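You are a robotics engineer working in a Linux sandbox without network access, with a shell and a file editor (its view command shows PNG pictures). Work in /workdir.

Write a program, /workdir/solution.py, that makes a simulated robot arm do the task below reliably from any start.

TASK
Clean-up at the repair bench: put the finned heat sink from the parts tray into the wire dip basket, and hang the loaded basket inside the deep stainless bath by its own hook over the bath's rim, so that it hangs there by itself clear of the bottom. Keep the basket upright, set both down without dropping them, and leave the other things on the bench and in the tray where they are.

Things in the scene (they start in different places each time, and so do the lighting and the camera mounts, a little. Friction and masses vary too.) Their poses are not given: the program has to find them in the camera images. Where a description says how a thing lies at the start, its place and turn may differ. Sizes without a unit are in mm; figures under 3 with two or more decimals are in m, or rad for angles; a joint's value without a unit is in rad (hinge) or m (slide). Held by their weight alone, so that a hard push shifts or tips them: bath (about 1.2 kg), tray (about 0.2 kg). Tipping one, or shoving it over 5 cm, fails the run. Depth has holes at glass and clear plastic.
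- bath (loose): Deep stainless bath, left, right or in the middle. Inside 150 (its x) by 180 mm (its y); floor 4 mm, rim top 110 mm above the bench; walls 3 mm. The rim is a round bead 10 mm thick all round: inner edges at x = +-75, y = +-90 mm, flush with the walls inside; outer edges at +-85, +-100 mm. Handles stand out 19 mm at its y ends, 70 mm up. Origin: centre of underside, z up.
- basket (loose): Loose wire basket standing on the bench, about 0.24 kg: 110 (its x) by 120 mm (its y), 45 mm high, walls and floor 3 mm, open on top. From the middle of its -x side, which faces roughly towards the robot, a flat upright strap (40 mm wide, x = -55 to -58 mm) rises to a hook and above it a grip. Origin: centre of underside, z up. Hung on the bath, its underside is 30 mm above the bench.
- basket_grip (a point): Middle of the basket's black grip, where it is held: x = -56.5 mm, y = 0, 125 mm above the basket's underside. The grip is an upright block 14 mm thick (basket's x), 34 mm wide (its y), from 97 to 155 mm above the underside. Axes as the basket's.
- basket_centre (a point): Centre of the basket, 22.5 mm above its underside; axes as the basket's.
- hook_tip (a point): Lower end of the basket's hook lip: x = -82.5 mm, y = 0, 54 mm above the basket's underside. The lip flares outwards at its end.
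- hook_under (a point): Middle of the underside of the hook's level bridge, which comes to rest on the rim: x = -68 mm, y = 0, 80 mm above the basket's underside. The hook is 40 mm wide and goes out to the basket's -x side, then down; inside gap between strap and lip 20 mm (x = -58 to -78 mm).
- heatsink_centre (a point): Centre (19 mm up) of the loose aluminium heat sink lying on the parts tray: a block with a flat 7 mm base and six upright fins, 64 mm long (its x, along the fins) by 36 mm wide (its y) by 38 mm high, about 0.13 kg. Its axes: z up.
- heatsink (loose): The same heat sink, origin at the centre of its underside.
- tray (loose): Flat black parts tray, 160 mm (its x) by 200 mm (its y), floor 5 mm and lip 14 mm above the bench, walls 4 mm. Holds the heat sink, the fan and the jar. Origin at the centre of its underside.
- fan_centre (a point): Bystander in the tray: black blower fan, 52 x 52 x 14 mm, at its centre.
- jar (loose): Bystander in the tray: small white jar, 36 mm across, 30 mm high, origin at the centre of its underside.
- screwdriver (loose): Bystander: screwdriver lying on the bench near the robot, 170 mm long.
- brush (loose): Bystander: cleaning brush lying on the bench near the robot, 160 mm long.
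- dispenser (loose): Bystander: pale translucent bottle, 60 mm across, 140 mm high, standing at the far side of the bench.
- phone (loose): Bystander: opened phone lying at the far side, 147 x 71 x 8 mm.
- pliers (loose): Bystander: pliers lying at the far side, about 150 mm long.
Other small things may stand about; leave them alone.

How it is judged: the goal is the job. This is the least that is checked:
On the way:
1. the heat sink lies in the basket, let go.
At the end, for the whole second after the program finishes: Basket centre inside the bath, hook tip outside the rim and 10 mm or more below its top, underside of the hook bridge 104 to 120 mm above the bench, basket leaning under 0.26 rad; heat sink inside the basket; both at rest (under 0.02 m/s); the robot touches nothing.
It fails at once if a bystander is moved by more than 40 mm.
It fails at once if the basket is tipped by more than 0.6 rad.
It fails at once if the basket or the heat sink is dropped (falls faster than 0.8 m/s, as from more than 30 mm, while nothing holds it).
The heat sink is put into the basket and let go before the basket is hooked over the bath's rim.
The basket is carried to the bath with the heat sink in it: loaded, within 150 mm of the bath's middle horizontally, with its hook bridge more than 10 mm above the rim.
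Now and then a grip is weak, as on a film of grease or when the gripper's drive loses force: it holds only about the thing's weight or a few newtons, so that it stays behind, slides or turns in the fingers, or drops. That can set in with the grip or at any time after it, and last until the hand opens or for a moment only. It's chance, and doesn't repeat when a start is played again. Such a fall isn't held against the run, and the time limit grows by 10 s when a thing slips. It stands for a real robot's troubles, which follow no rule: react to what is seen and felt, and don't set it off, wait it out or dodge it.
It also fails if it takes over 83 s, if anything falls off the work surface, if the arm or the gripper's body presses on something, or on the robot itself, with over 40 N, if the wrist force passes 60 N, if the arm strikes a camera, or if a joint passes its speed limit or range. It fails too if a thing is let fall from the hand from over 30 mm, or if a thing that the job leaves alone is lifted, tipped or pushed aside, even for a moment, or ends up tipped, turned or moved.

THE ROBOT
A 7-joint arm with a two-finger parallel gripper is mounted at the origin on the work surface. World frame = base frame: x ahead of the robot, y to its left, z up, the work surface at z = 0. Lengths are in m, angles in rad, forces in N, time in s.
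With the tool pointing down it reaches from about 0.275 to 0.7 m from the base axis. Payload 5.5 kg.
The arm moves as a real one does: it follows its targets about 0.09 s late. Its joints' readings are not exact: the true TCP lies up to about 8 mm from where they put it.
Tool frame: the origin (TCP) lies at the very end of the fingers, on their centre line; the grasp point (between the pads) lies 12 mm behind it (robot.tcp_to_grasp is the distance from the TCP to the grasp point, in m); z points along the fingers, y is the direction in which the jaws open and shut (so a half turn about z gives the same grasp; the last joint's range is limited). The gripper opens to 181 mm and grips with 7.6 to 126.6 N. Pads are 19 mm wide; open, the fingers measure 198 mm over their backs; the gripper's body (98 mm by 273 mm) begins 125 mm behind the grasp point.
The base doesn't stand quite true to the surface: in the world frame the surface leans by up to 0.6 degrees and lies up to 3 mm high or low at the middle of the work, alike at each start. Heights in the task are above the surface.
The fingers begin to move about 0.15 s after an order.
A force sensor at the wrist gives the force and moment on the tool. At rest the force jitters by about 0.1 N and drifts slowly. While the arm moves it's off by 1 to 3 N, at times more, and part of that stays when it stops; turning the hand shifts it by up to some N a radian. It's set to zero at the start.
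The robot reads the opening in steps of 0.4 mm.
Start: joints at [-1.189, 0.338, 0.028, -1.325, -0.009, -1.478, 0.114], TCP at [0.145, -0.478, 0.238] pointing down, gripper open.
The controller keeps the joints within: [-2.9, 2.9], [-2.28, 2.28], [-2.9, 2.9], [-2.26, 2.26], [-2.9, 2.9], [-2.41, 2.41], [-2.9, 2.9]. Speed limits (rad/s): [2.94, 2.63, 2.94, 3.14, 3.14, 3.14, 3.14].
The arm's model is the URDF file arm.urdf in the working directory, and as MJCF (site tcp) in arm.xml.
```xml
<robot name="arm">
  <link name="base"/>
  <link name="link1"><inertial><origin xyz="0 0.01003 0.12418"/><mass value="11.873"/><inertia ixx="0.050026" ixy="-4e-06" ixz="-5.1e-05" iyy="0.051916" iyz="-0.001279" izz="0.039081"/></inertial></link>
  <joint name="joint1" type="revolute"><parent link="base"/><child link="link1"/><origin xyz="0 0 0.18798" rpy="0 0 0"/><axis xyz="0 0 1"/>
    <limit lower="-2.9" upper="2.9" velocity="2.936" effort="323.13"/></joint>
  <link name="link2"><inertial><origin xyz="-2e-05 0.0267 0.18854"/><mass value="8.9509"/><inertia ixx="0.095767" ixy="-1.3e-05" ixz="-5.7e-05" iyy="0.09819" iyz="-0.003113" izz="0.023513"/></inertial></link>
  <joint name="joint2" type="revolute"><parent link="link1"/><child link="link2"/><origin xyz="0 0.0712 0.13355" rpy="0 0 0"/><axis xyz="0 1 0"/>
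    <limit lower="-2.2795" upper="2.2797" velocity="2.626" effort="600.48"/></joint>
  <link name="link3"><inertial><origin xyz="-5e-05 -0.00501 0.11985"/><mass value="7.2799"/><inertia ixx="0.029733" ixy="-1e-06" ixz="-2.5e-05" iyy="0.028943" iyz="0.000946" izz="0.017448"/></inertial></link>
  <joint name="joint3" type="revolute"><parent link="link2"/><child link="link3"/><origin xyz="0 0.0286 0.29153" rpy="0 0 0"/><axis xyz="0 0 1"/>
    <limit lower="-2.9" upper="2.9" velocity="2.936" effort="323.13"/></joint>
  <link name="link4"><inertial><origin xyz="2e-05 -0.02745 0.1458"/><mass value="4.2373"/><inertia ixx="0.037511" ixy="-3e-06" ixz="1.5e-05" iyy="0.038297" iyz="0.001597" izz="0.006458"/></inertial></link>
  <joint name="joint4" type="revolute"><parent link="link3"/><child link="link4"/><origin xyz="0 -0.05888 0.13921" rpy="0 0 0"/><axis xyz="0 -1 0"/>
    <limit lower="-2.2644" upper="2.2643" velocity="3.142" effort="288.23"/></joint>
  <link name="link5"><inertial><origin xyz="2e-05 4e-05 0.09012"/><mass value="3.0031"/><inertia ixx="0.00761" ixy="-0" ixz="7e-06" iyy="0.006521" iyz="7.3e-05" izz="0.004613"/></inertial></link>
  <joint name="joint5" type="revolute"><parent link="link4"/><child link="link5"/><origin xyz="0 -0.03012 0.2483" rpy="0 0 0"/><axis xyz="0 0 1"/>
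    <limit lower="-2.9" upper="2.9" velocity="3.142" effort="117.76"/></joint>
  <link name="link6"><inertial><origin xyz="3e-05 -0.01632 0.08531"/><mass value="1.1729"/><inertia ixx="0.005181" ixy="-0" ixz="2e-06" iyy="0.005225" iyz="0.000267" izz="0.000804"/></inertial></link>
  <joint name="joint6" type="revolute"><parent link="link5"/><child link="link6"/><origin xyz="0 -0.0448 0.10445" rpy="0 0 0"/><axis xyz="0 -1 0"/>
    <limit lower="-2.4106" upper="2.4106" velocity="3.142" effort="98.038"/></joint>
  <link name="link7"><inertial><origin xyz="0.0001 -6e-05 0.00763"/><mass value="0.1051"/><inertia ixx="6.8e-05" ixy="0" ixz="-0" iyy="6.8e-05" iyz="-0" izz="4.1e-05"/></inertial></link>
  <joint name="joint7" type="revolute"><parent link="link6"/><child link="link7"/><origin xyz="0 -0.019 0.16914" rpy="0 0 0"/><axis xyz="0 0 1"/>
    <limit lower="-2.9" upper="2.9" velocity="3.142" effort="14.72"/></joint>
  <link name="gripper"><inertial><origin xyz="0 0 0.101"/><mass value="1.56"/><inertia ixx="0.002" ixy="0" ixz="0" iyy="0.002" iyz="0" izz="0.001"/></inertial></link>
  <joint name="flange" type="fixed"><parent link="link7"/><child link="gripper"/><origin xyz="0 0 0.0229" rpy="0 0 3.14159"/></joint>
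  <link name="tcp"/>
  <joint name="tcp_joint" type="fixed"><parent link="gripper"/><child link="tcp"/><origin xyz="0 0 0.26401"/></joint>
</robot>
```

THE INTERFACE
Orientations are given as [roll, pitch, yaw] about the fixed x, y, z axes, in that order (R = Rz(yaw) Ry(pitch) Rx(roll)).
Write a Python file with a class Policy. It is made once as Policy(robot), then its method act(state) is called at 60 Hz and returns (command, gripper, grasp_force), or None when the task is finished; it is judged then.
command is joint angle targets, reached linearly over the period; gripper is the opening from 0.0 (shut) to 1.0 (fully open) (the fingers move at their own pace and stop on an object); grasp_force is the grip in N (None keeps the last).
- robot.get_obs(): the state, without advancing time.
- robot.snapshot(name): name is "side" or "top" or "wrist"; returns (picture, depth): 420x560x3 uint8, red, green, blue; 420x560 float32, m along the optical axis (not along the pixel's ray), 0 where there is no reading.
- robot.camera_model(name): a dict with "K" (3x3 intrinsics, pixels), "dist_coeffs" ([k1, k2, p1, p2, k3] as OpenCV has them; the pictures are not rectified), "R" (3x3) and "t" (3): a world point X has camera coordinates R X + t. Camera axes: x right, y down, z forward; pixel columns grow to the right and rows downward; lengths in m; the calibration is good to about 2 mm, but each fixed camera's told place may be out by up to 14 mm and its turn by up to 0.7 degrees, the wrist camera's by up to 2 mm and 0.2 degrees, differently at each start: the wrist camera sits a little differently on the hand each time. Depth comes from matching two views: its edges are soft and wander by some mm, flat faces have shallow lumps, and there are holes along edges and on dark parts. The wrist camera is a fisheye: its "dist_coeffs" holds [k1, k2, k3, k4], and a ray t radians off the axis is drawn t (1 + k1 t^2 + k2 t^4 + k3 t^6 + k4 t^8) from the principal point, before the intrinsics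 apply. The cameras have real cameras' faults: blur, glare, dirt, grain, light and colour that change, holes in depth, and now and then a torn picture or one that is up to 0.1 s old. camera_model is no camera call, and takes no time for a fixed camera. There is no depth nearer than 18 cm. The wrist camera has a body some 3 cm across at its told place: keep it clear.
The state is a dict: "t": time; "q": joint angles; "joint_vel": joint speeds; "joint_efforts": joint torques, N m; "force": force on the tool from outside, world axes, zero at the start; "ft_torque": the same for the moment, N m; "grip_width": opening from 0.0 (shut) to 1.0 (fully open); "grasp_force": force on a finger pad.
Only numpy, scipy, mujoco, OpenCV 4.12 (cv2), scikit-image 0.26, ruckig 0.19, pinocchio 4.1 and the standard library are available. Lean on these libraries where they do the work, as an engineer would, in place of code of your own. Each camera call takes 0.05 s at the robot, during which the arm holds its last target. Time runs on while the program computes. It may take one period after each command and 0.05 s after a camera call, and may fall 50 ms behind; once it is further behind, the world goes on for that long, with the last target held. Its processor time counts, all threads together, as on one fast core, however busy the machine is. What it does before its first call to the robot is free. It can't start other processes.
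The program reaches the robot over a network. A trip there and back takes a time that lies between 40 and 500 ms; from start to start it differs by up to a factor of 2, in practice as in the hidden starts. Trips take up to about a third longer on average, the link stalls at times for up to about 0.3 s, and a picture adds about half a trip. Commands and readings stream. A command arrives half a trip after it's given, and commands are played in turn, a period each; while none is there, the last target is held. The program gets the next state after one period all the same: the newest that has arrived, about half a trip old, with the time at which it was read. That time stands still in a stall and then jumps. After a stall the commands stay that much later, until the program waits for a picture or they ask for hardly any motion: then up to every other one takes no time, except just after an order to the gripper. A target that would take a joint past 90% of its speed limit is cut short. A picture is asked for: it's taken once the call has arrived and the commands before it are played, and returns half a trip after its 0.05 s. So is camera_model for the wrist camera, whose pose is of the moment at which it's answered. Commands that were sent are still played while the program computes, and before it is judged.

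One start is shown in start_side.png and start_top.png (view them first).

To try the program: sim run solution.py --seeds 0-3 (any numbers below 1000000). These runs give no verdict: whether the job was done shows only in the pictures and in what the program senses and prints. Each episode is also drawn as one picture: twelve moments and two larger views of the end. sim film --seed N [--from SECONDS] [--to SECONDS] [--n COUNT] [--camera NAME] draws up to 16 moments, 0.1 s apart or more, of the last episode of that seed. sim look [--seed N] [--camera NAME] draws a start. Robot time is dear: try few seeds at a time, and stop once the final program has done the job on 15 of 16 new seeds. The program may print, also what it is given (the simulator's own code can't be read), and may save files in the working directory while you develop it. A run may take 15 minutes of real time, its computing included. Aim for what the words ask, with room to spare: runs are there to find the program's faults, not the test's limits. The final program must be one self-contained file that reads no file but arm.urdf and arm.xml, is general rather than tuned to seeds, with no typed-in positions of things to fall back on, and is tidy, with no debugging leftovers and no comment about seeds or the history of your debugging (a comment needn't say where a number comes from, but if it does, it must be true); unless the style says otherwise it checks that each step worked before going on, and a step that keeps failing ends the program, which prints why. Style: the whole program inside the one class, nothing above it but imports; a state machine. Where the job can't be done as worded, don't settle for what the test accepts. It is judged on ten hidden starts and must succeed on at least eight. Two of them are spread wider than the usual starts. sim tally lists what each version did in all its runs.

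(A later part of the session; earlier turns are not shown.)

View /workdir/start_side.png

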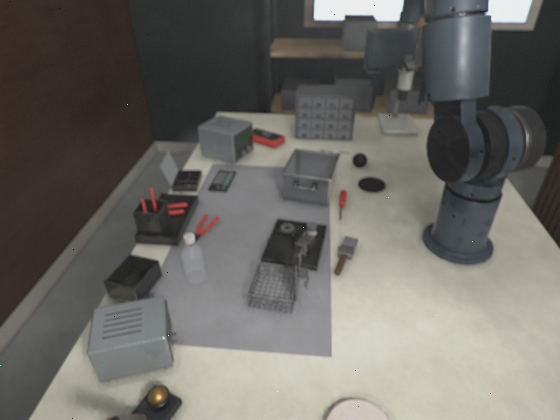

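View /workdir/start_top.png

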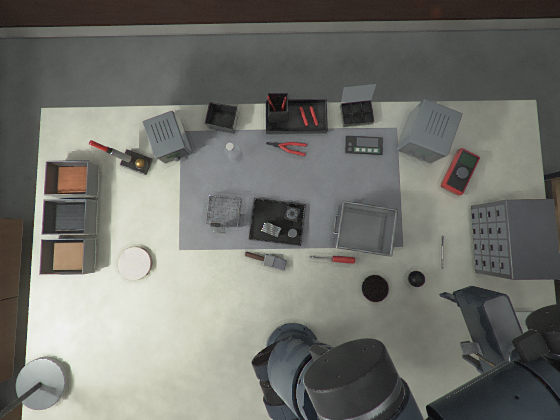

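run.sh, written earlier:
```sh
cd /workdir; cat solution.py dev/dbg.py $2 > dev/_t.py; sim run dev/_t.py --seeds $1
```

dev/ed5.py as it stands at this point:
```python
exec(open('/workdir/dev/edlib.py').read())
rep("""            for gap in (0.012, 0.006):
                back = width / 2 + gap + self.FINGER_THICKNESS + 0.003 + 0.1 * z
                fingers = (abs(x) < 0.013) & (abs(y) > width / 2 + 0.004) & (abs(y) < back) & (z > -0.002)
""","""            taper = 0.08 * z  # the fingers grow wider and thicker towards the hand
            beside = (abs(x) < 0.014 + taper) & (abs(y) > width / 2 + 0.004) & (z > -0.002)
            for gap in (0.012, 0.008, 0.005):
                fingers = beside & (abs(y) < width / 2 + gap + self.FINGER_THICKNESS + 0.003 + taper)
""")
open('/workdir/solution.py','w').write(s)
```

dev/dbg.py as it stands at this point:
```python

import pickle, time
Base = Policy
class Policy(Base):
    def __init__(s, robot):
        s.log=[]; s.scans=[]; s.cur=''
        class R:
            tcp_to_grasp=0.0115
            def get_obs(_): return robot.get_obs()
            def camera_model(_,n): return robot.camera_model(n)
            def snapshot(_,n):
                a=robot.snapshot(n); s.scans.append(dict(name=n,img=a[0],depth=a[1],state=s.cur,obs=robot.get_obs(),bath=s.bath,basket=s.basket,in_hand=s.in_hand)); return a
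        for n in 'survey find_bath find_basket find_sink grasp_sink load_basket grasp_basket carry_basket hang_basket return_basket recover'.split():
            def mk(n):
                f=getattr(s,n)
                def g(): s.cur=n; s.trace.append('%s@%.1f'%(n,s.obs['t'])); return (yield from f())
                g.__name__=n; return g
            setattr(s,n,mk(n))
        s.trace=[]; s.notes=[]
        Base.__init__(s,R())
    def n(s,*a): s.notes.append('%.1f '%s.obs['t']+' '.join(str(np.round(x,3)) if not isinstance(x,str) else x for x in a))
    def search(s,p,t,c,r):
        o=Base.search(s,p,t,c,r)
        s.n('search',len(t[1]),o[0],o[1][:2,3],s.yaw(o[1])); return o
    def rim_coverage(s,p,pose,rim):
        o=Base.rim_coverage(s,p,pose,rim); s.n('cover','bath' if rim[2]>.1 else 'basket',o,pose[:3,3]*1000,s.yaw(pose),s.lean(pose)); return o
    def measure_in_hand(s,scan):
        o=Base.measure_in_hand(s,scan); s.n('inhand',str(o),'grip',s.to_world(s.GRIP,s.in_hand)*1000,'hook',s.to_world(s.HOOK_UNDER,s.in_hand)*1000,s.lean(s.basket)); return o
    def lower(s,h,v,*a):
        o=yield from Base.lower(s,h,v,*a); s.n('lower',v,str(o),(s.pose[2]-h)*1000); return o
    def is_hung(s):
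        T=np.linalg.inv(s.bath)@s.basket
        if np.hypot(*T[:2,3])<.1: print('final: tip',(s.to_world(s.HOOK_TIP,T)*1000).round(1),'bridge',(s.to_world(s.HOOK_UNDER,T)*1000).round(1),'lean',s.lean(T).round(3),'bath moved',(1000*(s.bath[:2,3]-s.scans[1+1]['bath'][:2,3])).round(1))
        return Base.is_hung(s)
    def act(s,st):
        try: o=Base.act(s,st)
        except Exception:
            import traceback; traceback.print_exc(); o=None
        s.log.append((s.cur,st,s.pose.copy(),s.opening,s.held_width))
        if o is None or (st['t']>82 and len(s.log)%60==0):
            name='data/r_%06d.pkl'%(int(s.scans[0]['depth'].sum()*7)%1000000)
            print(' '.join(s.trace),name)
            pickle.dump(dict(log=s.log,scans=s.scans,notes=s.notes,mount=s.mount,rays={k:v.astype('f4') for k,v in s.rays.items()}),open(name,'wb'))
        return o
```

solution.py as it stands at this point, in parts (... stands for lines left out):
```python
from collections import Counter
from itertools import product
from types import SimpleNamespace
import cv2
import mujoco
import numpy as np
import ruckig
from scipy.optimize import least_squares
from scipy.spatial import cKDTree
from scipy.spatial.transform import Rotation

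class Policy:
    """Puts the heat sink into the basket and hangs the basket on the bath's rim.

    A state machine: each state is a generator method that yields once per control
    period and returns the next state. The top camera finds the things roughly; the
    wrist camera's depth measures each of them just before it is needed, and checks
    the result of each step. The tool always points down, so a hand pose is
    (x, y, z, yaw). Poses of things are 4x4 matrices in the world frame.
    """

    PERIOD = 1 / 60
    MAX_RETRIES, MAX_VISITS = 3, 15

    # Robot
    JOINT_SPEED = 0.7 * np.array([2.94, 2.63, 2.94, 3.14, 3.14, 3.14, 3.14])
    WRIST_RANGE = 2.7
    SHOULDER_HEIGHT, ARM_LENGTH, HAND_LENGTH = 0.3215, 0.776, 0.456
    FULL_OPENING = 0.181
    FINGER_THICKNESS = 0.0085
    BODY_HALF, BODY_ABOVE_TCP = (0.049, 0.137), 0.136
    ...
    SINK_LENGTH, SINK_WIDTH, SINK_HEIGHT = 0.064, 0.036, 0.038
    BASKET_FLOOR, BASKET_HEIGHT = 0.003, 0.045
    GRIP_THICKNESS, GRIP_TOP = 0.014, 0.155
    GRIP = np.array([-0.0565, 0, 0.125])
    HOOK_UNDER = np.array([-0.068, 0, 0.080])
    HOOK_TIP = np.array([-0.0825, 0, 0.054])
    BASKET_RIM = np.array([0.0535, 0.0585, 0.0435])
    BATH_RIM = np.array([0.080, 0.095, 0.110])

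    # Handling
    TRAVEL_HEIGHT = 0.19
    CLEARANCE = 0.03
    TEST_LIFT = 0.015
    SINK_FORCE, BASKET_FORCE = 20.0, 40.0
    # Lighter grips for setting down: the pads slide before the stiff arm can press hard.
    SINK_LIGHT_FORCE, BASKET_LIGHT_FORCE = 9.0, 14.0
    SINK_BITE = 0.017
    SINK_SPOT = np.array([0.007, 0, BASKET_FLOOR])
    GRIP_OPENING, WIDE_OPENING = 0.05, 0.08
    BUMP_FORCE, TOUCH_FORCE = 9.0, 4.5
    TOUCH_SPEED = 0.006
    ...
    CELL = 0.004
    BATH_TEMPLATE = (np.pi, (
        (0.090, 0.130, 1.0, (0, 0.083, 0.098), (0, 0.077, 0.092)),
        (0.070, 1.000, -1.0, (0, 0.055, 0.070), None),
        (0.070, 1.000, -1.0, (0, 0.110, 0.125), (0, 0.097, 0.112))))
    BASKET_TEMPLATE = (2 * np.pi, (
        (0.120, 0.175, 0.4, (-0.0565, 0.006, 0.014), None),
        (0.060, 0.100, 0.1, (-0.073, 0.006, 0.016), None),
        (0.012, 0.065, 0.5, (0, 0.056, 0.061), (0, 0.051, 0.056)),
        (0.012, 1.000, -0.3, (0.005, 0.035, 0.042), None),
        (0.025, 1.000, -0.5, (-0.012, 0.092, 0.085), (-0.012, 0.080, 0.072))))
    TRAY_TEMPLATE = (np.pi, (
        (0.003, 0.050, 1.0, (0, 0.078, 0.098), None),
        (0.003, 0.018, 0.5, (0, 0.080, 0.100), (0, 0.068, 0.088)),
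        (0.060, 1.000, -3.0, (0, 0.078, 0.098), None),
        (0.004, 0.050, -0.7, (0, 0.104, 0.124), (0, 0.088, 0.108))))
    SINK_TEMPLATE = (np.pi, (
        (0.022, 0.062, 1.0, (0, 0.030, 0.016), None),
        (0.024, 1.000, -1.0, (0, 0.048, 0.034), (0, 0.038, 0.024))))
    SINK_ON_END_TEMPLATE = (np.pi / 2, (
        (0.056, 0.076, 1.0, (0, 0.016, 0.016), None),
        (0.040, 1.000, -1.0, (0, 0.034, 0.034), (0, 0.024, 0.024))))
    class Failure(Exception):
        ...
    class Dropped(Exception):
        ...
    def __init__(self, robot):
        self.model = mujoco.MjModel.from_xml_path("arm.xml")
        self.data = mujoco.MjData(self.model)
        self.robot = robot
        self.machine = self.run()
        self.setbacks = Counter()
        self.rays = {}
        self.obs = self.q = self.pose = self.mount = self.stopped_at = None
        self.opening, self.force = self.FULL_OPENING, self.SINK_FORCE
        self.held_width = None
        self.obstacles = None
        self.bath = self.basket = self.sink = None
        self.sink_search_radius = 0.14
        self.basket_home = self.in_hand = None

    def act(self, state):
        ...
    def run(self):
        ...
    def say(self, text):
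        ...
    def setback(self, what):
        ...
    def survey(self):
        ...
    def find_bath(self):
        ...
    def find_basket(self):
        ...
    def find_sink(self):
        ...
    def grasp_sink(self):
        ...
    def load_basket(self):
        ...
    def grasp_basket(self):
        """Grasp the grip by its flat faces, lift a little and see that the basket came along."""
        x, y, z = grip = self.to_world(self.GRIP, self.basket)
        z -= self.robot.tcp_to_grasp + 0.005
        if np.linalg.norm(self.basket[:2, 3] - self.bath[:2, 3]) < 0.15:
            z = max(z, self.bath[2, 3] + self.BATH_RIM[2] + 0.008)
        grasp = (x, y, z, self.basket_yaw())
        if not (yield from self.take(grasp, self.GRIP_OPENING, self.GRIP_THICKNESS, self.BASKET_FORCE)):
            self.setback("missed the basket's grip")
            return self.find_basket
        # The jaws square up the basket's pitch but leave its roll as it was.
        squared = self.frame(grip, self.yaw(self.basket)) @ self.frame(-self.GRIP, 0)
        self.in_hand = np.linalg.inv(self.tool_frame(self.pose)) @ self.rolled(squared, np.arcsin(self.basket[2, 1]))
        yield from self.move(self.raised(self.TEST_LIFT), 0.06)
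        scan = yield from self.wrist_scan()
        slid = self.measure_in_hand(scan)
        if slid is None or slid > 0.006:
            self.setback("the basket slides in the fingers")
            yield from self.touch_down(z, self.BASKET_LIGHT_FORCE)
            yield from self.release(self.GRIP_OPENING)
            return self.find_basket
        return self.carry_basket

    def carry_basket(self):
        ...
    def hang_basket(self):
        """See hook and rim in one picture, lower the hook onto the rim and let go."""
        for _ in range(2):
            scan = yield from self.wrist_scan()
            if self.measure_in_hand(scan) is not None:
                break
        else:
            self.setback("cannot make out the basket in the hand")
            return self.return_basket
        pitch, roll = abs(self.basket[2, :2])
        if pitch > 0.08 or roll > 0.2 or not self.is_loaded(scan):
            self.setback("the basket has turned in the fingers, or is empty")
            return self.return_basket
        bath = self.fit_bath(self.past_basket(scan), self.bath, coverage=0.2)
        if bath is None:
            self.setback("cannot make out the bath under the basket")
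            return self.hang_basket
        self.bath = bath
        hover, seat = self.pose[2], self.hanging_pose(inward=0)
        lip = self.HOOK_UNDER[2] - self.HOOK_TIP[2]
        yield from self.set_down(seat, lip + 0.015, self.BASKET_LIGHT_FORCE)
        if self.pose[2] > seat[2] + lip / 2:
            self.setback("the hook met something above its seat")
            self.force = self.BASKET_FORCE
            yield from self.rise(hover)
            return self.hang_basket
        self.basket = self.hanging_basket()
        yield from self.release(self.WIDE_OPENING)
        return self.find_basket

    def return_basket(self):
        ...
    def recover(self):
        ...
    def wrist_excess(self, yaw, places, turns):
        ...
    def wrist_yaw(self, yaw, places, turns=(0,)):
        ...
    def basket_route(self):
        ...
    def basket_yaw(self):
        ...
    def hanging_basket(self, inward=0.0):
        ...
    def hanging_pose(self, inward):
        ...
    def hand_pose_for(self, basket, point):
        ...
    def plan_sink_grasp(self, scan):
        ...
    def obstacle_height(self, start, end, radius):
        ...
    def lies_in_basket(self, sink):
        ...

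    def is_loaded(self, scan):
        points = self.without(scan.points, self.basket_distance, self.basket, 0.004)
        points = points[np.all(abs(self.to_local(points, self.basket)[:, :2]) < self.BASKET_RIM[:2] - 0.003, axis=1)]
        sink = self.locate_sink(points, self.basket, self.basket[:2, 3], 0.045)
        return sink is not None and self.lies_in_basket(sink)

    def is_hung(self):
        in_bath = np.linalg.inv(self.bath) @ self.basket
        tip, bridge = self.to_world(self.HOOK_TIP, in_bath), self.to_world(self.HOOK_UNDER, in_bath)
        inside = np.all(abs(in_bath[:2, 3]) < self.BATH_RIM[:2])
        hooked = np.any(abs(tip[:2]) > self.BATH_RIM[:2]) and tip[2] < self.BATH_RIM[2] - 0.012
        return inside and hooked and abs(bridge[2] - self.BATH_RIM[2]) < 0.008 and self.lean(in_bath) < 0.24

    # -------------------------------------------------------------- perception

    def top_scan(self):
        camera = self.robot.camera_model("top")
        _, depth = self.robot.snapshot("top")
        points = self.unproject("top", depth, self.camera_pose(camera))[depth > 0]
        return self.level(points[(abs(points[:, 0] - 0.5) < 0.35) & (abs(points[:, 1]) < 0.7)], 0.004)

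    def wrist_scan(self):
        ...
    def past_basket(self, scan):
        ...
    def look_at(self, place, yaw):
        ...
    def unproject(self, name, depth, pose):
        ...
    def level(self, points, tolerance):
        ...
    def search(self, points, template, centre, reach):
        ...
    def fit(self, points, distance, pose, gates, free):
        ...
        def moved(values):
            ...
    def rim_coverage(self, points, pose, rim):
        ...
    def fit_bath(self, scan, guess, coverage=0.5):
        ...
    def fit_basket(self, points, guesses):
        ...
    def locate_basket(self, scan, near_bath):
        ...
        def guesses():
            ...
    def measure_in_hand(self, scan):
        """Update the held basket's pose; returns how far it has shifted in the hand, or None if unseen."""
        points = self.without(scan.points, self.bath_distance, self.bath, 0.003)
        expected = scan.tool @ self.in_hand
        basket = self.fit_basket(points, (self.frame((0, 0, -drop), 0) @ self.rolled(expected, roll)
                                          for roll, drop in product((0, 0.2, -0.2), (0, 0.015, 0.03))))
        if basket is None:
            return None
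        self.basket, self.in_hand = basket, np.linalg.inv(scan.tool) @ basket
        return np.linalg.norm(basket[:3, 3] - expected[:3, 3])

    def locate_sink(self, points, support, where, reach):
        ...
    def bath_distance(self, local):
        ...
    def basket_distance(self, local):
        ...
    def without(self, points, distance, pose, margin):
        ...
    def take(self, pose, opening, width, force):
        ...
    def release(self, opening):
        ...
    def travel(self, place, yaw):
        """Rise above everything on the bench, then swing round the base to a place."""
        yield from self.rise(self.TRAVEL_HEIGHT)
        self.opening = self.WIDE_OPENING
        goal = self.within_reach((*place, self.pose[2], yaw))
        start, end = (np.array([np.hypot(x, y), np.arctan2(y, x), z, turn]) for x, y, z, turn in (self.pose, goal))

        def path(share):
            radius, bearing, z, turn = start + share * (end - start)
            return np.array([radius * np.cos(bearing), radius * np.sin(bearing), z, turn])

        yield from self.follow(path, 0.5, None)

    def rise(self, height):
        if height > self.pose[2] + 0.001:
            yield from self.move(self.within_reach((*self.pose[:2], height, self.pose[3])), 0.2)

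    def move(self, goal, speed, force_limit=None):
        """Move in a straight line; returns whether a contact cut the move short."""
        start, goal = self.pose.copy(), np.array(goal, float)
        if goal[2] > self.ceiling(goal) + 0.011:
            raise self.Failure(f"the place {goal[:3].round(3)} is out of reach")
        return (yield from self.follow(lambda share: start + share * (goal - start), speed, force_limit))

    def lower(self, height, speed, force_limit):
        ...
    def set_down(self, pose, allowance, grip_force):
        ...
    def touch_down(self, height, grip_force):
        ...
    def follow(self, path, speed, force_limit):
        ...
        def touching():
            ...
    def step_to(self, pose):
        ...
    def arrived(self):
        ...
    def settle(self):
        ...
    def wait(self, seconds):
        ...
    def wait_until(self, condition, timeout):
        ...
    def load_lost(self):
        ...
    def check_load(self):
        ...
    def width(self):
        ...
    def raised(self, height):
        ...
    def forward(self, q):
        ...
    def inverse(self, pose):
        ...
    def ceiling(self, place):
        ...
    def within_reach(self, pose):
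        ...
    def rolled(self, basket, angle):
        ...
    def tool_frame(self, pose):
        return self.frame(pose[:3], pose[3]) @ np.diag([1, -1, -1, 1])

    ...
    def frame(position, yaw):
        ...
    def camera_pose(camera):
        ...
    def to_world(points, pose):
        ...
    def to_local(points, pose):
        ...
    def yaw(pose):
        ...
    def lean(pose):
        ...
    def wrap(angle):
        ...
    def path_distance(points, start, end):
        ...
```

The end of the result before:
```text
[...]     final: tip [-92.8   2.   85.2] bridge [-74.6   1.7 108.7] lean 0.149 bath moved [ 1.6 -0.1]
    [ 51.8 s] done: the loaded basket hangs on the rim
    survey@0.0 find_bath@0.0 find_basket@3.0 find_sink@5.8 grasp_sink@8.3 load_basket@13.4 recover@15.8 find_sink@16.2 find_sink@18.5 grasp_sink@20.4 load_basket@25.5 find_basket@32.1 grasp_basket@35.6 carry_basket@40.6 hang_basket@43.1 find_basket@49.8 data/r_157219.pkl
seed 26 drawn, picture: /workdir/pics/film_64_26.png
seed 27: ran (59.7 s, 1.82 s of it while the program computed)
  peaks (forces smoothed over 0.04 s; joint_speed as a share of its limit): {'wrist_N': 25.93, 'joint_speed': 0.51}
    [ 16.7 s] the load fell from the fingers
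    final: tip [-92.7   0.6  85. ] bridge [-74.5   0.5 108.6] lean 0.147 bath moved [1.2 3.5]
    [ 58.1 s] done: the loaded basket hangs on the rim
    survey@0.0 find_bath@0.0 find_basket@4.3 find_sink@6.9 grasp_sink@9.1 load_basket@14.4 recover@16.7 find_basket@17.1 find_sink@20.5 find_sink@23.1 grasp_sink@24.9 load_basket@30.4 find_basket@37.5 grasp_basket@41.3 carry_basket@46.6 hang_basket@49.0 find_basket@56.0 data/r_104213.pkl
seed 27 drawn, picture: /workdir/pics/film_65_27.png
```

```bash
cd /workdir; cat > dev/ed7.py <<'E'
exec(open('/workdir/dev/edlib.py').read())
rep("""    the result of each step. The tool always points down, so a hand pose is
    (x, y, z, yaw). Poses of things are 4x4 matrices in the world frame.""","""    the result of each step. A hand pose is (x, y, z, yaw) with the tool pointing down;
    the hand tilts only to level a basket that has turned in the fingers. Poses of
    things are 4x4 matrices in the world frame.""")
rep("        self.held_width = None\n        self.obstacles","        self.tilt = 0.0\n        self.held_width = None\n        self.obstacles")
rep("""        pitch, roll = abs(self.basket[2, :2])
        if pitch > 0.08 or roll > 0.2 or not self.is_loaded(scan):
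            self.setback("the basket has turned in the fingers, or is empty")
            return self.return_basket
""","""        tilt = np.arctan2(self.in_hand[0, 2], -self.in_hand[2, 2])
        if abs(self.basket[2, 0]) > 0.08 or abs(tilt) > 0.35 or not self.is_loaded(scan):
            self.setback("the basket has turned too far in the fingers, or is empty")
            return self.return_basket
        if abs(tilt - self.tilt) > 0.04:
            self.setback("the basket is not level in the hand")
            yield from self.swivel(tilt)
            return self.hang_basket
""")
rep("""        yield from self.rise(self.TRAVEL_HEIGHT)
""","""        yield from self.rise(self.TRAVEL_HEIGHT)
        yield from self.swivel(0.0)
""")
rep("""    def move(self, goal""",'''    def swivel(self, tilt):
        """Tilt the hand smoothly about the jaws' axis through the TCP."""
        start = self.tilt
        for phase in np.linspace(0, np.pi, round(4 * np.sqrt(abs(tilt - start)) / self.PERIOD)):
            self.tilt = start + (tilt - start) * (1 - np.cos(phase)) / 2
            yield from self.step_to(self.pose)
            
    def move(self, goal'''.replace("            \n","\n").replace("round(4 * np.sqrt","round(3 * np.sqrt"))
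rep("""        return self.frame(pose[:3], pose[3]) @ np.diag([1, -1, -1, 1])""","""        tool = self.frame(pose[:3], 0)
        tool[:3, :3] = Rotation.from_euler("ZXY", (pose[3], np.pi, self.tilt)).as_matrix()
        return tool""")
rep("""        x, y, z = grip = self.to_world(self.GRIP, self.basket)
""","""        # The jaws will square up the basket's pitch but leave its roll as it is.
        level = self.frame(self.to_world(self.HOOK_UNDER, self.basket), self.yaw(self.basket))
        squared = self.rolled(level @ self.frame(-self.HOOK_UNDER, 0), np.arcsin(self.basket[2, 1]), self.HOOK_UNDER)
        x, y, z = self.to_world(self.GRIP, squared)
""")
rep("""        # The jaws square up the basket's pitch but leave its roll as it was.
        squared = self.frame(grip, self.yaw(self.basket)) @ self.frame(-self.GRIP, 0)
        self.in_hand = np.linalg.inv(self.tool_frame(self.pose)) @ self.rolled(squared, np.arcsin(self.basket[2, 1]))
""","""        self.in_hand = np.linalg.inv(self.tool_frame(self.pose)) @ squared
""")
rep("self.rolled(expected, roll)","self.rolled(expected, roll, self.GRIP)")
method('rolled','''
    def rolled(self, pose, angle, pivot):
        """A pose turned about its own x axis through one of its points."""
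        turn = np.eye(4)
        turn[:3, :3] = Rotation.from_euler("x", angle).as_matrix()
        return pose @ self.frame(pivot, 0) @ turn @ self.frame(-pivot, 0)
''')
method('is_hung','''
    def is_hung(self):
        """Whether the basket hangs inside the bath by its hook, clear of the floor."""
        in_bath = np.linalg.inv(self.bath) @ self.basket
        tip, bridge = self.to_world(self.HOOK_TIP, in_bath), self.to_world(self.HOOK_UNDER, in_bath)
        inside = np.all(abs(in_bath[:2, 3]) < self.BATH_RIM[:2])
        hooked = np.any(abs(tip[:2]) > self.BATH_RIM[:2]) and tip[2] < self.BATH_RIM[2] - 0.012
        seated = abs(bridge[2] - self.BATH_RIM[2]) < 0.005
        clear = in_bath[2, 3] - abs(in_bath[2, :2]) @ self.BASKET_RIM[:2] > self.BATH_FLOOR + 0.002
        return inside and hooked and seated and clear and self.lean(in_bath) < 0.22
''')
rep("    BATH_RIM = np.array([0.080, 0.095, 0.110])\n","    BATH_RIM, BATH_FLOOR = np.array([0.080, 0.095, 0.110]), 0.004\n")
open('/workdir/solution.py','w').write(s)
E
python dev/ed7.py; sed -i "s/'lean',s.lean(T).round(3),/'lean',s.lean(T).round(3),'low %.1f'%(1000*(T[2,3]-abs(T[2,:2])@s.BASKET_RIM[:2])),/" dev/dbg.py; for x in "21 c" "28 c"; do set -- $x; bash dev/run.sh $1 dev/inj_$2.py | grep -v -e printed: -e ' run$'; done; cat solution.py
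```

```text
seed 21: ran (57.43 s, 3.09 s of it while the program computed)
  peaks (forces smoothed over 0.04 s; joint_speed as a share of its limit): {'wrist_N': 18.59, 'joint_speed': 0.49}
    [ 31.9 s] the load fell from the fingers
    [ 44.5 s] the basket is not level in the hand
    final: tip [-92.7   1.3  85.8] bridge [-74.6   1.6 109.4] lean 0.149 low 11.3 bath moved [0.6 1.6]
    [ 55.9 s] done: the loaded basket hangs on the rim
    survey@0.0 find_bath@0.0 find_basket@2.7 find_sink@6.0 grasp_sink@8.5 load_basket@13.7 find_basket@20.7 grasp_basket@24.2 carry_basket@29.0 recover@31.9 find_basket@32.4 find_basket@33.5 grasp_basket@35.0 carry_basket@40.1 hang_basket@43.8 hang_basket@46.0 find_basket@52.7 data/r_010904.pkl
seed 21 drawn, picture: /workdir/pics/film_66_21.png
seed 28: stopped at 83.00 s: out of time (83.0 s, 2.9 s of it while the program computed)
  peaks (forces smoothed over 0.04 s; joint_speed as a share of its limit): {'wrist_N': 30.48, 'joint_speed': 0.5}
    [ 34.0 s] the load fell from the fingers
    [ 45.4 s] the basket has turned too far in the fingers, or is empty
    [ 64.9 s] the basket has turned too far in the fingers, or is empty
    survey@0.0 find_bath@0.0 find_basket@3.4 find_sink@5.9 grasp_sink@8.8 load_basket@13.8 find_basket@22.9 grasp_basket@26.3 carry_basket@31.1 recover@34.0 find_basket@34.4 find_basket@35.5 grasp_basket@37.5 carry_basket@42.5 hang_basket@45.0 return_basket@45.4 find_basket@53.7 grasp_basket@56.1 carry_basket@60.9 hang_basket@64.0 return_basket@64.9 find_basket@73.1 grasp_basket@75.4 carry_basket@80.1 data/r_216320.pkl
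seed 28 drawn, picture: /workdir/pics/film_67_28.png
from collections import Counter
from itertools import product
from types import SimpleNamespace

import cv2
import mujoco
import numpy as np
import ruckig
from scipy.optimize import least_squares
from scipy.spatial import cKDTree
from scipy.spatial.transform import Rotation


class Policy:
    """Puts the heat sink into the basket and hangs the basket on the bath's rim.

    A state machine: each state is a generator method that yields once per control
    period and returns the next state. The top camera finds the things roughly; the
    wrist camera's depth measures each of them just before it is needed, and checks
    the result of each step. A hand pose is (x, y, z, yaw) with the tool pointing down;
    the hand tilts only to level a basket that has turned in the fingers. Poses of
    things are 4x4 matrices in the world frame.
    """

    PERIOD = 1 / 60
    MAX_RETRIES, MAX_VISITS = 3, 15

    # Robot
    JOINT_SPEED = 0.7 * np.array([2.94, 2.63, 2.94, 3.14, 3.14, 3.14, 3.14])
    WRIST_RANGE = 2.7
    SHOULDER_HEIGHT, ARM_LENGTH, HAND_LENGTH = 0.3215, 0.776, 0.456
    FULL_OPENING = 0.181
    FINGER_THICKNESS = 0.0085
    BODY_HALF, BODY_ABOVE_TCP = (0.049, 0.137), 0.136

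    # Things
    SINK_LENGTH, SINK_WIDTH, SINK_HEIGHT = 0.064, 0.036, 0.038
    BASKET_FLOOR, BASKET_HEIGHT = 0.003, 0.045
    GRIP_THICKNESS, GRIP_TOP = 0.014, 0.155
    GRIP = np.array([-0.0565, 0, 0.125])
    HOOK_UNDER = np.array([-0.068, 0, 0.080])
    HOOK_TIP = np.array([-0.0825, 0, 0.054])
    BASKET_RIM = np.array([0.0535, 0.0585, 0.0435])
    BATH_RIM, BATH_FLOOR = np.array([0.080, 0.095, 0.110]), 0.004

    # Handling
    TRAVEL_HEIGHT = 0.19
    CLEARANCE = 0.03
    TEST_LIFT = 0.015
    SINK_FORCE, BASKET_FORCE = 20.0, 40.0
    # Lighter grips for setting down: the pads slide before the stiff arm can press hard.
    SINK_LIGHT_FORCE, BASKET_LIGHT_FORCE = 9.0, 14.0
    SINK_BITE = 0.017
    SINK_SPOT = np.array([0.007, 0, BASKET_FLOOR])
    GRIP_OPENING, WIDE_OPENING = 0.05, 0.08
    BUMP_FORCE, TOUCH_FORCE = 9.0, 4.5
    TOUCH_SPEED = 0.006

    # Height-map templates: (symmetry angle, parts). A part is (lowest, highest, weight,
    # rectangle, hole), with rectangles as (centre x, half x, half y).
    CELL = 0.004
    BATH_TEMPLATE = (np.pi, (
        (0.090, 0.130, 1.0, (0, 0.083, 0.098), (0, 0.077, 0.092)),
        (0.070, 1.000, -1.0, (0, 0.055, 0.070), None),
        (0.070, 1.000, -1.0, (0, 0.110, 0.125), (0, 0.097, 0.112))))
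    BASKET_TEMPLATE = (2 * np.pi, (
        (0.120, 0.175, 0.4, (-0.0565, 0.006, 0.014), None),
        (0.060, 0.100, 0.1, (-0.073, 0.006, 0.016), None),
        (0.012, 0.065, 0.5, (0, 0.056, 0.061), (0, 0.051, 0.056)),
        (0.012, 1.000, -0.3, (0.005, 0.035, 0.042), None),
        (0.025, 1.000, -0.5, (-0.012, 0.092, 0.085), (-0.012, 0.080, 0.072))))
    TRAY_TEMPLATE = (np.pi, (
        (0.003, 0.050, 1.0, (0, 0.078, 0.098), None),
        (0.003, 0.018, 0.5, (0, 0.080, 0.100), (0, 0.068, 0.088)),
        (0.060, 1.000, -3.0, (0, 0.078, 0.098), None),
        (0.004, 0.050, -0.7, (0, 0.104, 0.124), (0, 0.088, 0.108))))
    SINK_TEMPLATE = (np.pi, (
        (0.022, 0.062, 1.0, (0, 0.030, 0.016), None),
        (0.024, 1.000, -1.0, (0, 0.048, 0.034), (0, 0.038, 0.024))))
    SINK_ON_END_TEMPLATE = (np.pi / 2, (
        (0.056, 0.076, 1.0, (0, 0.016, 0.016), None),
        (0.040, 1.000, -1.0, (0, 0.034, 0.034), (0, 0.024, 0.024))))

    class Failure(Exception):
        """The job cannot go on."""

    class Dropped(Exception):
        """The thing in the hand has left the fingers."""

    def __init__(self, robot):
        self.model = mujoco.MjModel.from_xml_path("arm.xml")
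        self.data = mujoco.MjData(self.model)
        self.robot = robot
        self.machine = self.run()
        self.setbacks = Counter()
        self.rays = {}
        self.obs = self.q = self.pose = self.mount = self.stopped_at = None
        self.opening, self.force = self.FULL_OPENING, self.SINK_FORCE
        self.tilt = 0.0
        self.held_width = None
        self.obstacles = None
        self.bath = self.basket = self.sink = None
        self.sink_search_radius = 0.14
        self.basket_home = self.in_hand = None

    def act(self, state):
        self.obs = state
        if next(self.machine, "finished") == "finished":
            return None
        return self.q, self.opening / self.FULL_OPENING, self.force

    def run(self):
        self.q = np.array(self.obs["q"])
        tool = self.forward(self.q)
        self.pose = np.append(tool[:3, 3], self.yaw(tool))
        visits = Counter()
        state = self.survey
        try:
            while state is not None:
                visits[state] += 1
                if visits[state] > self.MAX_VISITS:
                    raise self.Failure(f"step '{state.__name__}' keeps failing")
                try:
                    state = yield from state()
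                except self.Dropped:
                    self.setback("the load fell from the fingers")
                    state = self.recover
            self.say("done: the loaded basket hangs on the rim")
        except self.Failure as reason:
            self.say(f"giving up: {reason}")

    def say(self, text):
        print(f"[{self.obs['t']:5.1f} s] {text}")

    def setback(self, what):
        """Report a step that did not work, and give up if it keeps happening."""
        self.setbacks[what] += 1
        if self.setbacks[what] > self.MAX_RETRIES:
            raise self.Failure(f"again and again, {what}")
        self.say(what)

    # ------------------------------------------------------------------ states

    def survey(self):
        """Find the bath, the basket, the tray and the heat sink in it with the top camera."""
        self.opening = self.WIDE_OPENING
        yield
        camera = self.robot.camera_model("wrist")
        tool = self.forward(self.robot.get_obs()["q"])
        self.mount = np.linalg.inv(tool) @ self.camera_pose(camera)
        scan = self.top_scan()
        found = [self.search(scan.levelled, template, (0.475, 0), (0.275, 0.6))
                 for template in (self.BATH_TEMPLATE, self.BASKET_TEMPLATE, self.TRAY_TEMPLATE)]
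        if min(score for score, _ in found) < 0.4:
            self.setback("the overview does not show all three things")
            return self.survey
        self.bath, self.basket, tray = (pose for _, pose in found)
        self.sink = SimpleNamespace(pose=self.search(scan.levelled, self.SINK_TEMPLATE, tray[:2, 3], 0.07)[1])
        off_basket = np.linalg.norm(scan.levelled[:, :2] - self.basket[:2, 3], axis=1) > 0.1
        self.obstacles = scan.levelled[off_basket & (scan.levelled[:, 2] > 0.015)]
        return self.find_bath

    def find_bath(self):
        """Measure the bath, and turn its frame so that its -x rim is the one to hang on."""
        yaw = self.wrist_yaw(self.yaw(self.bath), [self.bath[:2, 3]])
        scan = yield from self.look_at(self.bath[:2, 3], yaw)
        _, guess = self.search(scan.levelled, self.BATH_TEMPLATE, self.bath[:2, 3], 0.06)
        bath = self.fit_bath(scan, scan.bench @ guess)
        if bath is None:
            self.setback("cannot make out the bath")
            return self.find_bath
        nearer = 0 if bath[:2, 0] @ bath[:2, 3] > 0 else np.pi
        for turn in (nearer, nearer + np.pi):
            self.bath = bath @ self.frame((0, 0, 0), turn)
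            if self.wrist_excess(self.basket_yaw(), *self.basket_route()) == 0:
                break
        return self.find_basket

    def find_basket(self):
        """Measure the basket wherever it is, and decide what is left to do."""
        scan = yield from self.look_at(self.basket[:2, 3], self.basket_yaw())
        near_bath = np.linalg.norm(self.basket[:2, 3] - self.bath[:2, 3]) < 0.15
        if near_bath:
            bath = self.fit_bath(scan, self.bath)
            self.bath = self.bath if bath is None else bath
        basket = self.locate_basket(scan, near_bath)
        if basket is None:
            self.setback("cannot make out the basket")
            return self.find_basket
        moved = np.linalg.norm(basket[:2, 3] - self.basket[:2, 3])
        self.basket = basket
        if moved > 0.05:
            return self.find_basket
        if self.basket_home is None:
            self.basket_home = basket
        if not self.is_loaded(scan):
            if self.is_hung():
                raise self.Failure("the basket hangs on the rim without the heat sink")
            return self.find_sink
        return None if self.is_hung() else self.grasp_basket

    def find_sink(self):
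        """Measure the heat sink wherever it is, and choose a free way to grasp it."""
        where = self.sink.pose[:2, 3]
        scan = yield from self.look_at(where, self.wrist_yaw(self.yaw(self.sink.pose), [where]))
        points = self.without(scan.points, self.bath_distance, self.bath, 0.006)
        points = self.without(points, self.basket_distance, self.basket, 0.004)
        sink = self.locate_sink(points, scan.bench, where, self.sink_search_radius)
        if sink is None:
            self.setback("cannot make out the heat sink")
            self.sink_search_radius += 0.1
            self.sink.pose[:2, 3] -= 0.08 * scan.tool[:2, 0]
            return self.find_sink
        self.sink = sink
        if np.linalg.norm(sink.pose[:2, 3] - where) > 0.05:
            return self.find_sink
        if self.lies_in_basket(sink):
            return self.find_basket
        sink.grasp = self.plan_sink_grasp(scan)
        if sink.grasp is None:
            self.setback("no room for the fingers beside the heat sink")
            return self.find_sink
        return self.grasp_sink

    def grasp_sink(self):
        """Grasp the heat sink, lift it a little and see that it came along."""
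        grasp = self.sink.grasp
        if not (yield from self.take(grasp.pose, grasp.opening, grasp.width, self.SINK_FORCE)):
            self.setback("missed the heat sink")
            return self.find_sink
        yield from self.move(self.raised(self.TEST_LIFT), 0.06)
        scan = yield from self.wrist_scan()
        between = self.to_local(scan.points, scan.tool)
        between = between[np.all(abs(between) < (0.012, 0.012, 0.04), axis=1)]
        if len(between) < 20 or -np.percentile(between[:, 2], 5) < self.SINK_BITE - 0.005:
            self.setback("the heat sink slides in the fingers")
            yield from self.touch_down(grasp.pose[2], self.SINK_LIGHT_FORCE)
            yield from self.release(grasp.opening)
            return self.find_sink
        return self.load_basket

    def load_basket(self):
        """Carry the heat sink to the basket, coming in clear of the grip, and set it down."""
        grasp = self.sink.grasp
        spot = self.to_world(self.SINK_SPOT, self.basket)
        side = np.sign(self.to_local(self.pose[:3], self.basket)[1])
        gate = self.to_world(self.SINK_SPOT + (0.01, 0.07 * side, 0), self.basket)
        yaw = self.wrist_yaw(self.yaw(self.basket), [spot[:2]])
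        top = max(self.obstacle_height(self.pose[:2], gate[:2], 0.07), self.BASKET_HEIGHT)
        if self.path_distance(self.to_world(self.HOOK_UNDER, self.basket)[None, :2],
                              self.pose[:2], gate[:2])[0] < 0.07:
            top = self.TRAVEL_HEIGHT - self.CLEARANCE
        height = top + self.CLEARANCE + grasp.overhang
        yield from self.rise(height)
        yield from self.move(self.within_reach((*gate[:2], height, yaw)), 0.3)
        yield from self.move((*spot[:2], min(height, self.ceiling(spot)), yaw), 0.2)
        down = np.array([*spot[:2], spot[2] + grasp.overhang - 0.001, yaw])
        yield from self.set_down(down, 0.025, self.SINK_LIGHT_FORCE)
        self.sink.pose = self.frame(spot, yaw)
        yield from self.release(grasp.width + 0.016)
        return self.find_basket

    def grasp_basket(self):
        """Grasp the grip by its flat faces, lift a little and see that the basket came along."""
        # The jaws will square up the basket's pitch but leave its roll as it is.
        level = self.frame(self.to_world(self.HOOK_UNDER, self.basket), self.yaw(self.basket))
        squared = self.rolled(level @ self.frame(-self.HOOK_UNDER, 0), np.arcsin(self.basket[2, 1]), self.HOOK_UNDER)
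        x, y, z = self.to_world(self.GRIP, squared)
        z -= self.robot.tcp_to_grasp + 0.005
        if np.linalg.norm(self.basket[:2, 3] - self.bath[:2, 3]) < 0.15:
            z = max(z, self.bath[2, 3] + self.BATH_RIM[2] + 0.008)
        grasp = (x, y, z, self.basket_yaw())
        if not (yield from self.take(grasp, self.GRIP_OPENING, self.GRIP_THICKNESS, self.BASKET_FORCE)):
            self.setback("missed the basket's grip")
            return self.find_basket
        self.in_hand = np.linalg.inv(self.tool_frame(self.pose)) @ squared
        yield from self.move(self.raised(self.TEST_LIFT), 0.06)
        scan = yield from self.wrist_scan()
        slid = self.measure_in_hand(scan)
        if slid is None or slid > 0.006:
            self.setback("the basket slides in the fingers")
            yield from self.touch_down(z, self.BASKET_LIGHT_FORCE)
            yield from self.release(self.GRIP_OPENING)
            return self.find_basket
        return self.carry_basket

    def carry_basket(self):
        """Carry the basket to above the middle of the bath."""
< truncated lines 304-581 >
...  best, best_coverage = None, 0.5
        for guess in guesses:
            pose = self.fit(points, self.basket_distance, guess, (0.012, 0.006, 0.004), list(range(6)))
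            coverage = self.rim_coverage(points, pose, self.BASKET_RIM)
            if coverage > best_coverage:
                best, best_coverage = pose, coverage
            if coverage > 0.7:
                break
        return best

    def locate_basket(self, scan, near_bath):
        points = self.without(scan.points, self.bath_distance, self.bath, 0.003)

        def guesses():
            if near_bath:
                yield self.hanging_basket()
            for reach in (0.05, 0.15):
                levelled = self.to_local(points, scan.bench)
                yield scan.bench @ self.search(levelled, self.BASKET_TEMPLATE, self.basket[:2, 3], reach)[1]

        return self.fit_basket(points, guesses())

    def measure_in_hand(self, scan):
        """Update the held basket's pose; returns how far it has shifted in the hand, or None if unseen."""
        points = self.without(scan.points, self.bath_distance, self.bath, 0.003)
        expected = scan.tool @ self.in_hand
        basket = self.fit_basket(points, (self.frame((0, 0, -drop), 0) @ self.rolled(expected, roll, self.GRIP)
                                          for roll, drop in product((0, 0.2, -0.2), (0, 0.015, 0.03))))
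        if basket is None:
            return None
        self.basket, self.in_hand = basket, np.linalg.inv(scan.tool) @ basket
        return np.linalg.norm(basket[:3, 3] - expected[:3, 3])

    def locate_sink(self, points, support, where, reach):
        """The heat sink, lying or on end: pose of the middle of its top, footprint and height."""
        points = self.to_local(points, support)
        centre = self.to_local(np.append(where, support[2, 3]), support)[:2]
        shapes = ((self.SINK_TEMPLATE, (self.SINK_LENGTH, self.SINK_WIDTH), self.SINK_HEIGHT),
                  (self.SINK_ON_END_TEMPLATE, (self.SINK_HEIGHT, self.SINK_WIDTH), self.SINK_LENGTH))
        for template, size, height in shapes:
            score, rough = self.search(points, template, centre, reach)
            local = self.to_local(points, rough)
            upper = local[np.all(abs(local[:, :2]) < np.array(size) / 2 + 0.007, axis=1)
                          & (abs(local[:, 2] - height - 0.01) < 0.021)]
            if score < 0.65 or len(upper) < 50:
                continue
            outlines = []
            for turn in np.linspace(-0.15, 0.15, 21):
                low, high = np.percentile(self.to_local(upper, self.frame((0, 0, 0), turn))[:, :2], (2, 98), axis=0)
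                outlines.append((np.prod(high - low), turn, low, high))
            _, turn, low, high = min(outlines, key=lambda outline: outline[0])
            if np.all(abs(high - low - size) < 0.009):
                middle = (low + high) / 2
                central = np.argsort(abs(upper[:, 0] - middle[0]))[:len(upper) // 2]
                middle = (*middle, np.percentile(upper[central, 2], 98))
                pose = support @ rough @ self.frame((0, 0, 0), turn) @ self.frame(middle, 0)
                return SimpleNamespace(pose=pose, size=size, height=height)
        return None

    def bath_distance(self, local):
        """Distance from points in the bath's frame to its rim bead and walls."""
        outward = np.max(abs(local[:, :2]) - self.BATH_RIM[:2], axis=1)
        above = local[:, 2] - (self.BATH_RIM[2] - 0.005)
        bead = np.hypot(outward, above) - 0.005
        wall = np.hypot(outward + 0.0035, np.maximum(above, 0)) - 0.0015
        return abs(np.minimum(bead, wall))

    def basket_distance(self, local):
        """Distance from points in the basket's frame to its rim, grip, strap and hook bridge."""
        outward = np.max(abs(local[:, :2]) - self.BASKET_RIM[:2], axis=1)
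        distance = np.hypot(outward, local[:, 2] - self.BASKET_RIM[2])
        for centre, half in (((-0.0565, 0, 0.126), (0.007, 0.017, 0.029)),
                             ((-0.0565, 0, 0.070), (0, 0.020, 0.027)),
                             ((-0.0690, 0, 0.083), (0.011, 0.020, 0))):
            excess = abs(local - centre) - half
            box = np.linalg.norm(np.maximum(excess, 0), axis=1) - np.minimum(excess.max(axis=1), 0)
            distance = np.minimum(distance, box)
        return distance

    def without(self, points, distance, pose, margin):
        return points[distance(self.to_local(points, pose)) > margin]

    # ------------------------------------------------------------------ motion

    def take(self, pose, opening, width, force):
        """Come down on a thing and close on it; returns whether it is held."""
        self.opening, self.force = opening, force
        yield from self.move((*pose[:2], min(self.pose[2], self.ceiling(pose)), pose[3]), 0.3)
        yield from self.move((*pose[:2], min(self.pose[2], pose[2] + 0.06), pose[3]), 0.25)
        yield from self.settle()
        if not (yield from self.lower(pose[2], 0.06, self.BUMP_FORCE)):
            self.opening = 0.0
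            yield from self.wait_until(lambda: self.obs["grasp_force"] > 0.5 * force or self.width() < 0.004, 1.5)
            yield from self.wait(0.15)
            if abs(self.width() - width) < 0.006:
                self.held_width = self.width()
                return True
        yield from self.release(opening)
        return False

    def release(self, opening):
        """Open the fingers gently where they are."""
        self.held_width = self.in_hand = None
        for self.opening in np.append(np.arange(self.width(), opening, 0.07 * self.PERIOD), opening):
            yield
        yield from self.wait_until(lambda: self.width() > opening - 0.003, 1.5)

    def travel(self, place, yaw):
        """Rise above everything on the bench, then swing round the base to a place."""
        yield from self.rise(self.TRAVEL_HEIGHT)
        yield from self.swivel(0.0)
        self.opening = self.WIDE_OPENING
        goal = self.within_reach((*place, self.pose[2], yaw))
        start, end = (np.array([np.hypot(x, y), np.arctan2(y, x), z, turn]) for x, y, z, turn in (self.pose, goal))

        def path(share):
            radius, bearing, z, turn = start + share * (end - start)
            return np.array([radius * np.cos(bearing), radius * np.sin(bearing), z, turn])

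        yield from self.follow(path, 0.5, None)

    def rise(self, height):
        if height > self.pose[2] + 0.001:
            yield from self.move(self.within_reach((*self.pose[:2], height, self.pose[3])), 0.2)

    def swivel(self, tilt):
        """Tilt the hand smoothly about the jaws' axis through the TCP."""
        start = self.tilt
        for phase in np.linspace(0, np.pi, round(3 * np.sqrt(abs(tilt - start)) / self.PERIOD)):
            self.tilt = start + (tilt - start) * (1 - np.cos(phase)) / 2
            yield from self.step_to(self.pose)

    def move(self, goal, speed, force_limit=None):
        """Move in a straight line; returns whether a contact cut the move short."""
        start, goal = self.pose.copy(), np.array(goal, float)
        if goal[2] > self.ceiling(goal) + 0.011:
            raise self.Failure(f"the place {goal[:3].round(3)} is out of reach")
        return (yield from self.follow(lambda share: start + share * (goal - start), speed, force_limit))

    def lower(self, height, speed, force_limit):
        return (yield from self.move((*self.pose[:2], height, self.pose[3]), speed, force_limit))

    def set_down(self, pose, allowance, grip_force):
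        """Bring the load down to rest at a hand pose, expecting contact from `allowance` above it."""
        if (yield from self.move(pose + (0, 0, allowance, 0), 0.1, self.BUMP_FORCE)):
            return
        self.force = grip_force
        if not (yield from self.lower(pose[2] + 0.005, 0.03, self.TOUCH_FORCE)):
            yield from self.touch_down(pose[2] - 0.004, grip_force)

    def touch_down(self, height, grip_force):
        """Creep down with a light grip until the load is felt to stand, or to a lowest height."""
        self.force = grip_force
        yield from self.lower(height, self.TOUCH_SPEED, self.TOUCH_FORCE)

    def follow(self, path, speed, force_limit):
        """Run along path(0..1) and watch the load; returns whether a contact cut the move short.

        With a force limit the move lasts until the delayed readings show its end, and
        after a contact the hand goes back to where that was first felt.
        """
        samples = np.array([path(share) for share in np.linspace(0, 1, 9)])
        length = max(np.linalg.norm(np.diff(samples[:, :3], axis=0), axis=1).sum(),
                     abs(samples[-1, 3] - samples[0, 3]) * speed / 1.5, 1e-4)
        planner, now, after = ruckig.Ruckig(1, self.PERIOD), ruckig.InputParameter(1), ruckig.OutputParameter(1)
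        now.current_position, now.target_position = [0.0], [length]
        now.max_velocity, now.max_acceleration, now.max_jerk = [speed], [min(4 * speed, 0.9)], [6.0]
        rest_force = np.array(self.obs["force"])

        def touching():
            return force_limit is not None and np.linalg.norm(self.obs["force"] - rest_force) > force_limit

        touched = dropped = False
        result = ruckig.Result.Working
        while result == ruckig.Result.Working:
            result = planner.update(now, after)
            after.pass_to_input(now)
            yield from self.step_to(path(min(after.new_position[0] / length, 1)))
            if not (touched or dropped):
                touched, dropped = touching(), self.load_lost()
                if touched or dropped:
                    self.stopped_at = self.forward(self.obs["q"])
                    now.control_interface = ruckig.ControlInterface.Velocity
                    now.max_acceleration, now.max_jerk = [1.5], [25.0]
        if dropped:
            raise self.Dropped
        if force_limit is not None and not touched:
            yield from self.wait_until(lambda: touching() or self.arrived(), 1.0)
            touched, self.stopped_at = touching(), self.forward(self.obs["q"])
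        if touched:
            yield from self.move((*self.pose[:2], max(self.pose[2], self.stopped_at[2, 3] + 0.0005), self.pose[3]), 0.1)
        return touched

    def step_to(self, pose):
        """Command the next pose, over several periods if a joint would be too fast."""
        start, end = self.q, self.inverse(pose)
        self.pose = pose
        periods = int(np.max(abs(end - start) / self.JOINT_SPEED) / self.PERIOD) + 1
        for self.q in np.linspace(start, end, periods + 1)[1:]:
            yield

    def arrived(self):
        """Whether the readings show the arm at rest at its target."""
        error = np.linalg.norm(self.forward(self.obs["q"])[:3, 3] - self.pose[:3])
        return error < 0.0015 and np.max(abs(self.obs["joint_vel"])) < 0.03

    def settle(self):
        yield from self.wait_until(self.arrived, 1.0)

    def wait(self, seconds):
        yield from self.wait_until(lambda: False, seconds)

    def wait_until(self, condition, timeout):
        for _ in range(round(timeout / self.PERIOD)):
            yield
            self.check_load()
            if condition():
                return

    def load_lost(self):
        return self.held_width is not None and self.width() < self.held_width - 0.006

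    def check_load(self):
        if self.load_lost():
            self.stopped_at = self.forward(self.obs["q"])
            raise self.Dropped

    def width(self):
        return self.obs["grip_width"] * self.FULL_OPENING

    def raised(self, height):
        return self.pose + (0, 0, height, 0)

    # ---------------------------------------------------------------- geometry

    def forward(self, q):
        self.data.qpos[:] = q
        mujoco.mj_kinematics(self.model, self.data)
        tool = self.frame(self.data.site("tcp").xpos, 0)
        tool[:3, :3] = self.data.site("tcp").xmat.reshape(3, 3)
        return tool

    def inverse(self, pose):
        """Joint angles for a hand pose near the last one, with the third joint drawn to zero."""
        goal, q = self.tool_frame(pose), self.q.copy()
        jacobian = np.zeros((7, 7))
        jacobian[6, 2] = 1
        for _ in range(2):
            tool = self.forward(q)
            mujoco.mj_comPos(self.model, self.data)
            mujoco.mj_jacSite(self.model, self.data, jacobian[:3], jacobian[3:6], self.data.site("tcp").id)
            turn = Rotation.from_matrix(goal[:3, :3] @ tool[:3, :3].T).as_rotvec()
            error = np.concatenate([goal[:3, 3] - tool[:3, 3], turn, [-0.02 * q[2]]])
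            q += np.linalg.solve(jacobian.T @ jacobian + 1e-5 * np.eye(7), jacobian.T @ error)
        return q

    def ceiling(self, place):
        """Greatest height at which the tool can point down over a place."""
        above_shoulder = np.sqrt(max(self.ARM_LENGTH ** 2 - place[0] ** 2 - place[1] ** 2, 0))
        return self.SHOULDER_HEIGHT + above_shoulder - self.HAND_LENGTH

    def within_reach(self, pose):
        """The hand pose, moved along its radius as far as the arm's reach requires."""
        radius = np.hypot(*pose[:2])
        reach = np.sqrt(self.ARM_LENGTH ** 2 - (pose[2] + self.HAND_LENGTH - self.SHOULDER_HEIGHT) ** 2)
        return np.array([*(np.array(pose[:2]) * np.clip(radius, 0.28, reach) / radius), *pose[2:]])

    def rolled(self, pose, angle, pivot):
        """A pose turned about its own x axis through one of its points."""
        turn = np.eye(4)
        turn[:3, :3] = Rotation.from_euler("x", angle).as_matrix()
        return pose @ self.frame(pivot, 0) @ turn @ self.frame(-pivot, 0)

    def tool_frame(self, pose):
        tool = self.frame(pose[:3], 0)
        tool[:3, :3] = Rotation.from_euler("ZXY", (pose[3], np.pi, self.tilt)).as_matrix()
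        return tool

    @staticmethod
    def frame(position, yaw):
        cos, sin = np.cos(yaw), np.sin(yaw)
        x, y, z = position
        return np.array([[cos, -sin, 0, x], [sin, cos, 0, y], [0, 0, 1, z], [0, 0, 0, 1]])

    @staticmethod
    def camera_pose(camera):
        return np.linalg.inv(np.vstack([np.column_stack([camera["R"], camera["t"]]), [0, 0, 0, 1]]))

    @staticmethod
    def to_world(points, pose):
        return points @ pose[:3, :3].T + pose[:3, 3]

    @staticmethod
    def to_local(points, pose):
        return (points - pose[:3, 3]) @ pose[:3, :3]

    @staticmethod
    def yaw(pose):
        return np.arctan2(pose[1, 0], pose[0, 0])

    @staticmethod
    def lean(pose):
        return np.arccos(min(pose[2, 2], 1))

    @staticmethod
    def wrap(angle):
        return (angle + np.pi) % (2 * np.pi) - np.pi

    @staticmethod
    def path_distance(points, start, end):
        span = end - start
        share = np.clip((points - start) @ span / max(span @ span, 1e-9), 0, 1)
        return np.linalg.norm(points - start - share[:, None] * span, axis=1)
```

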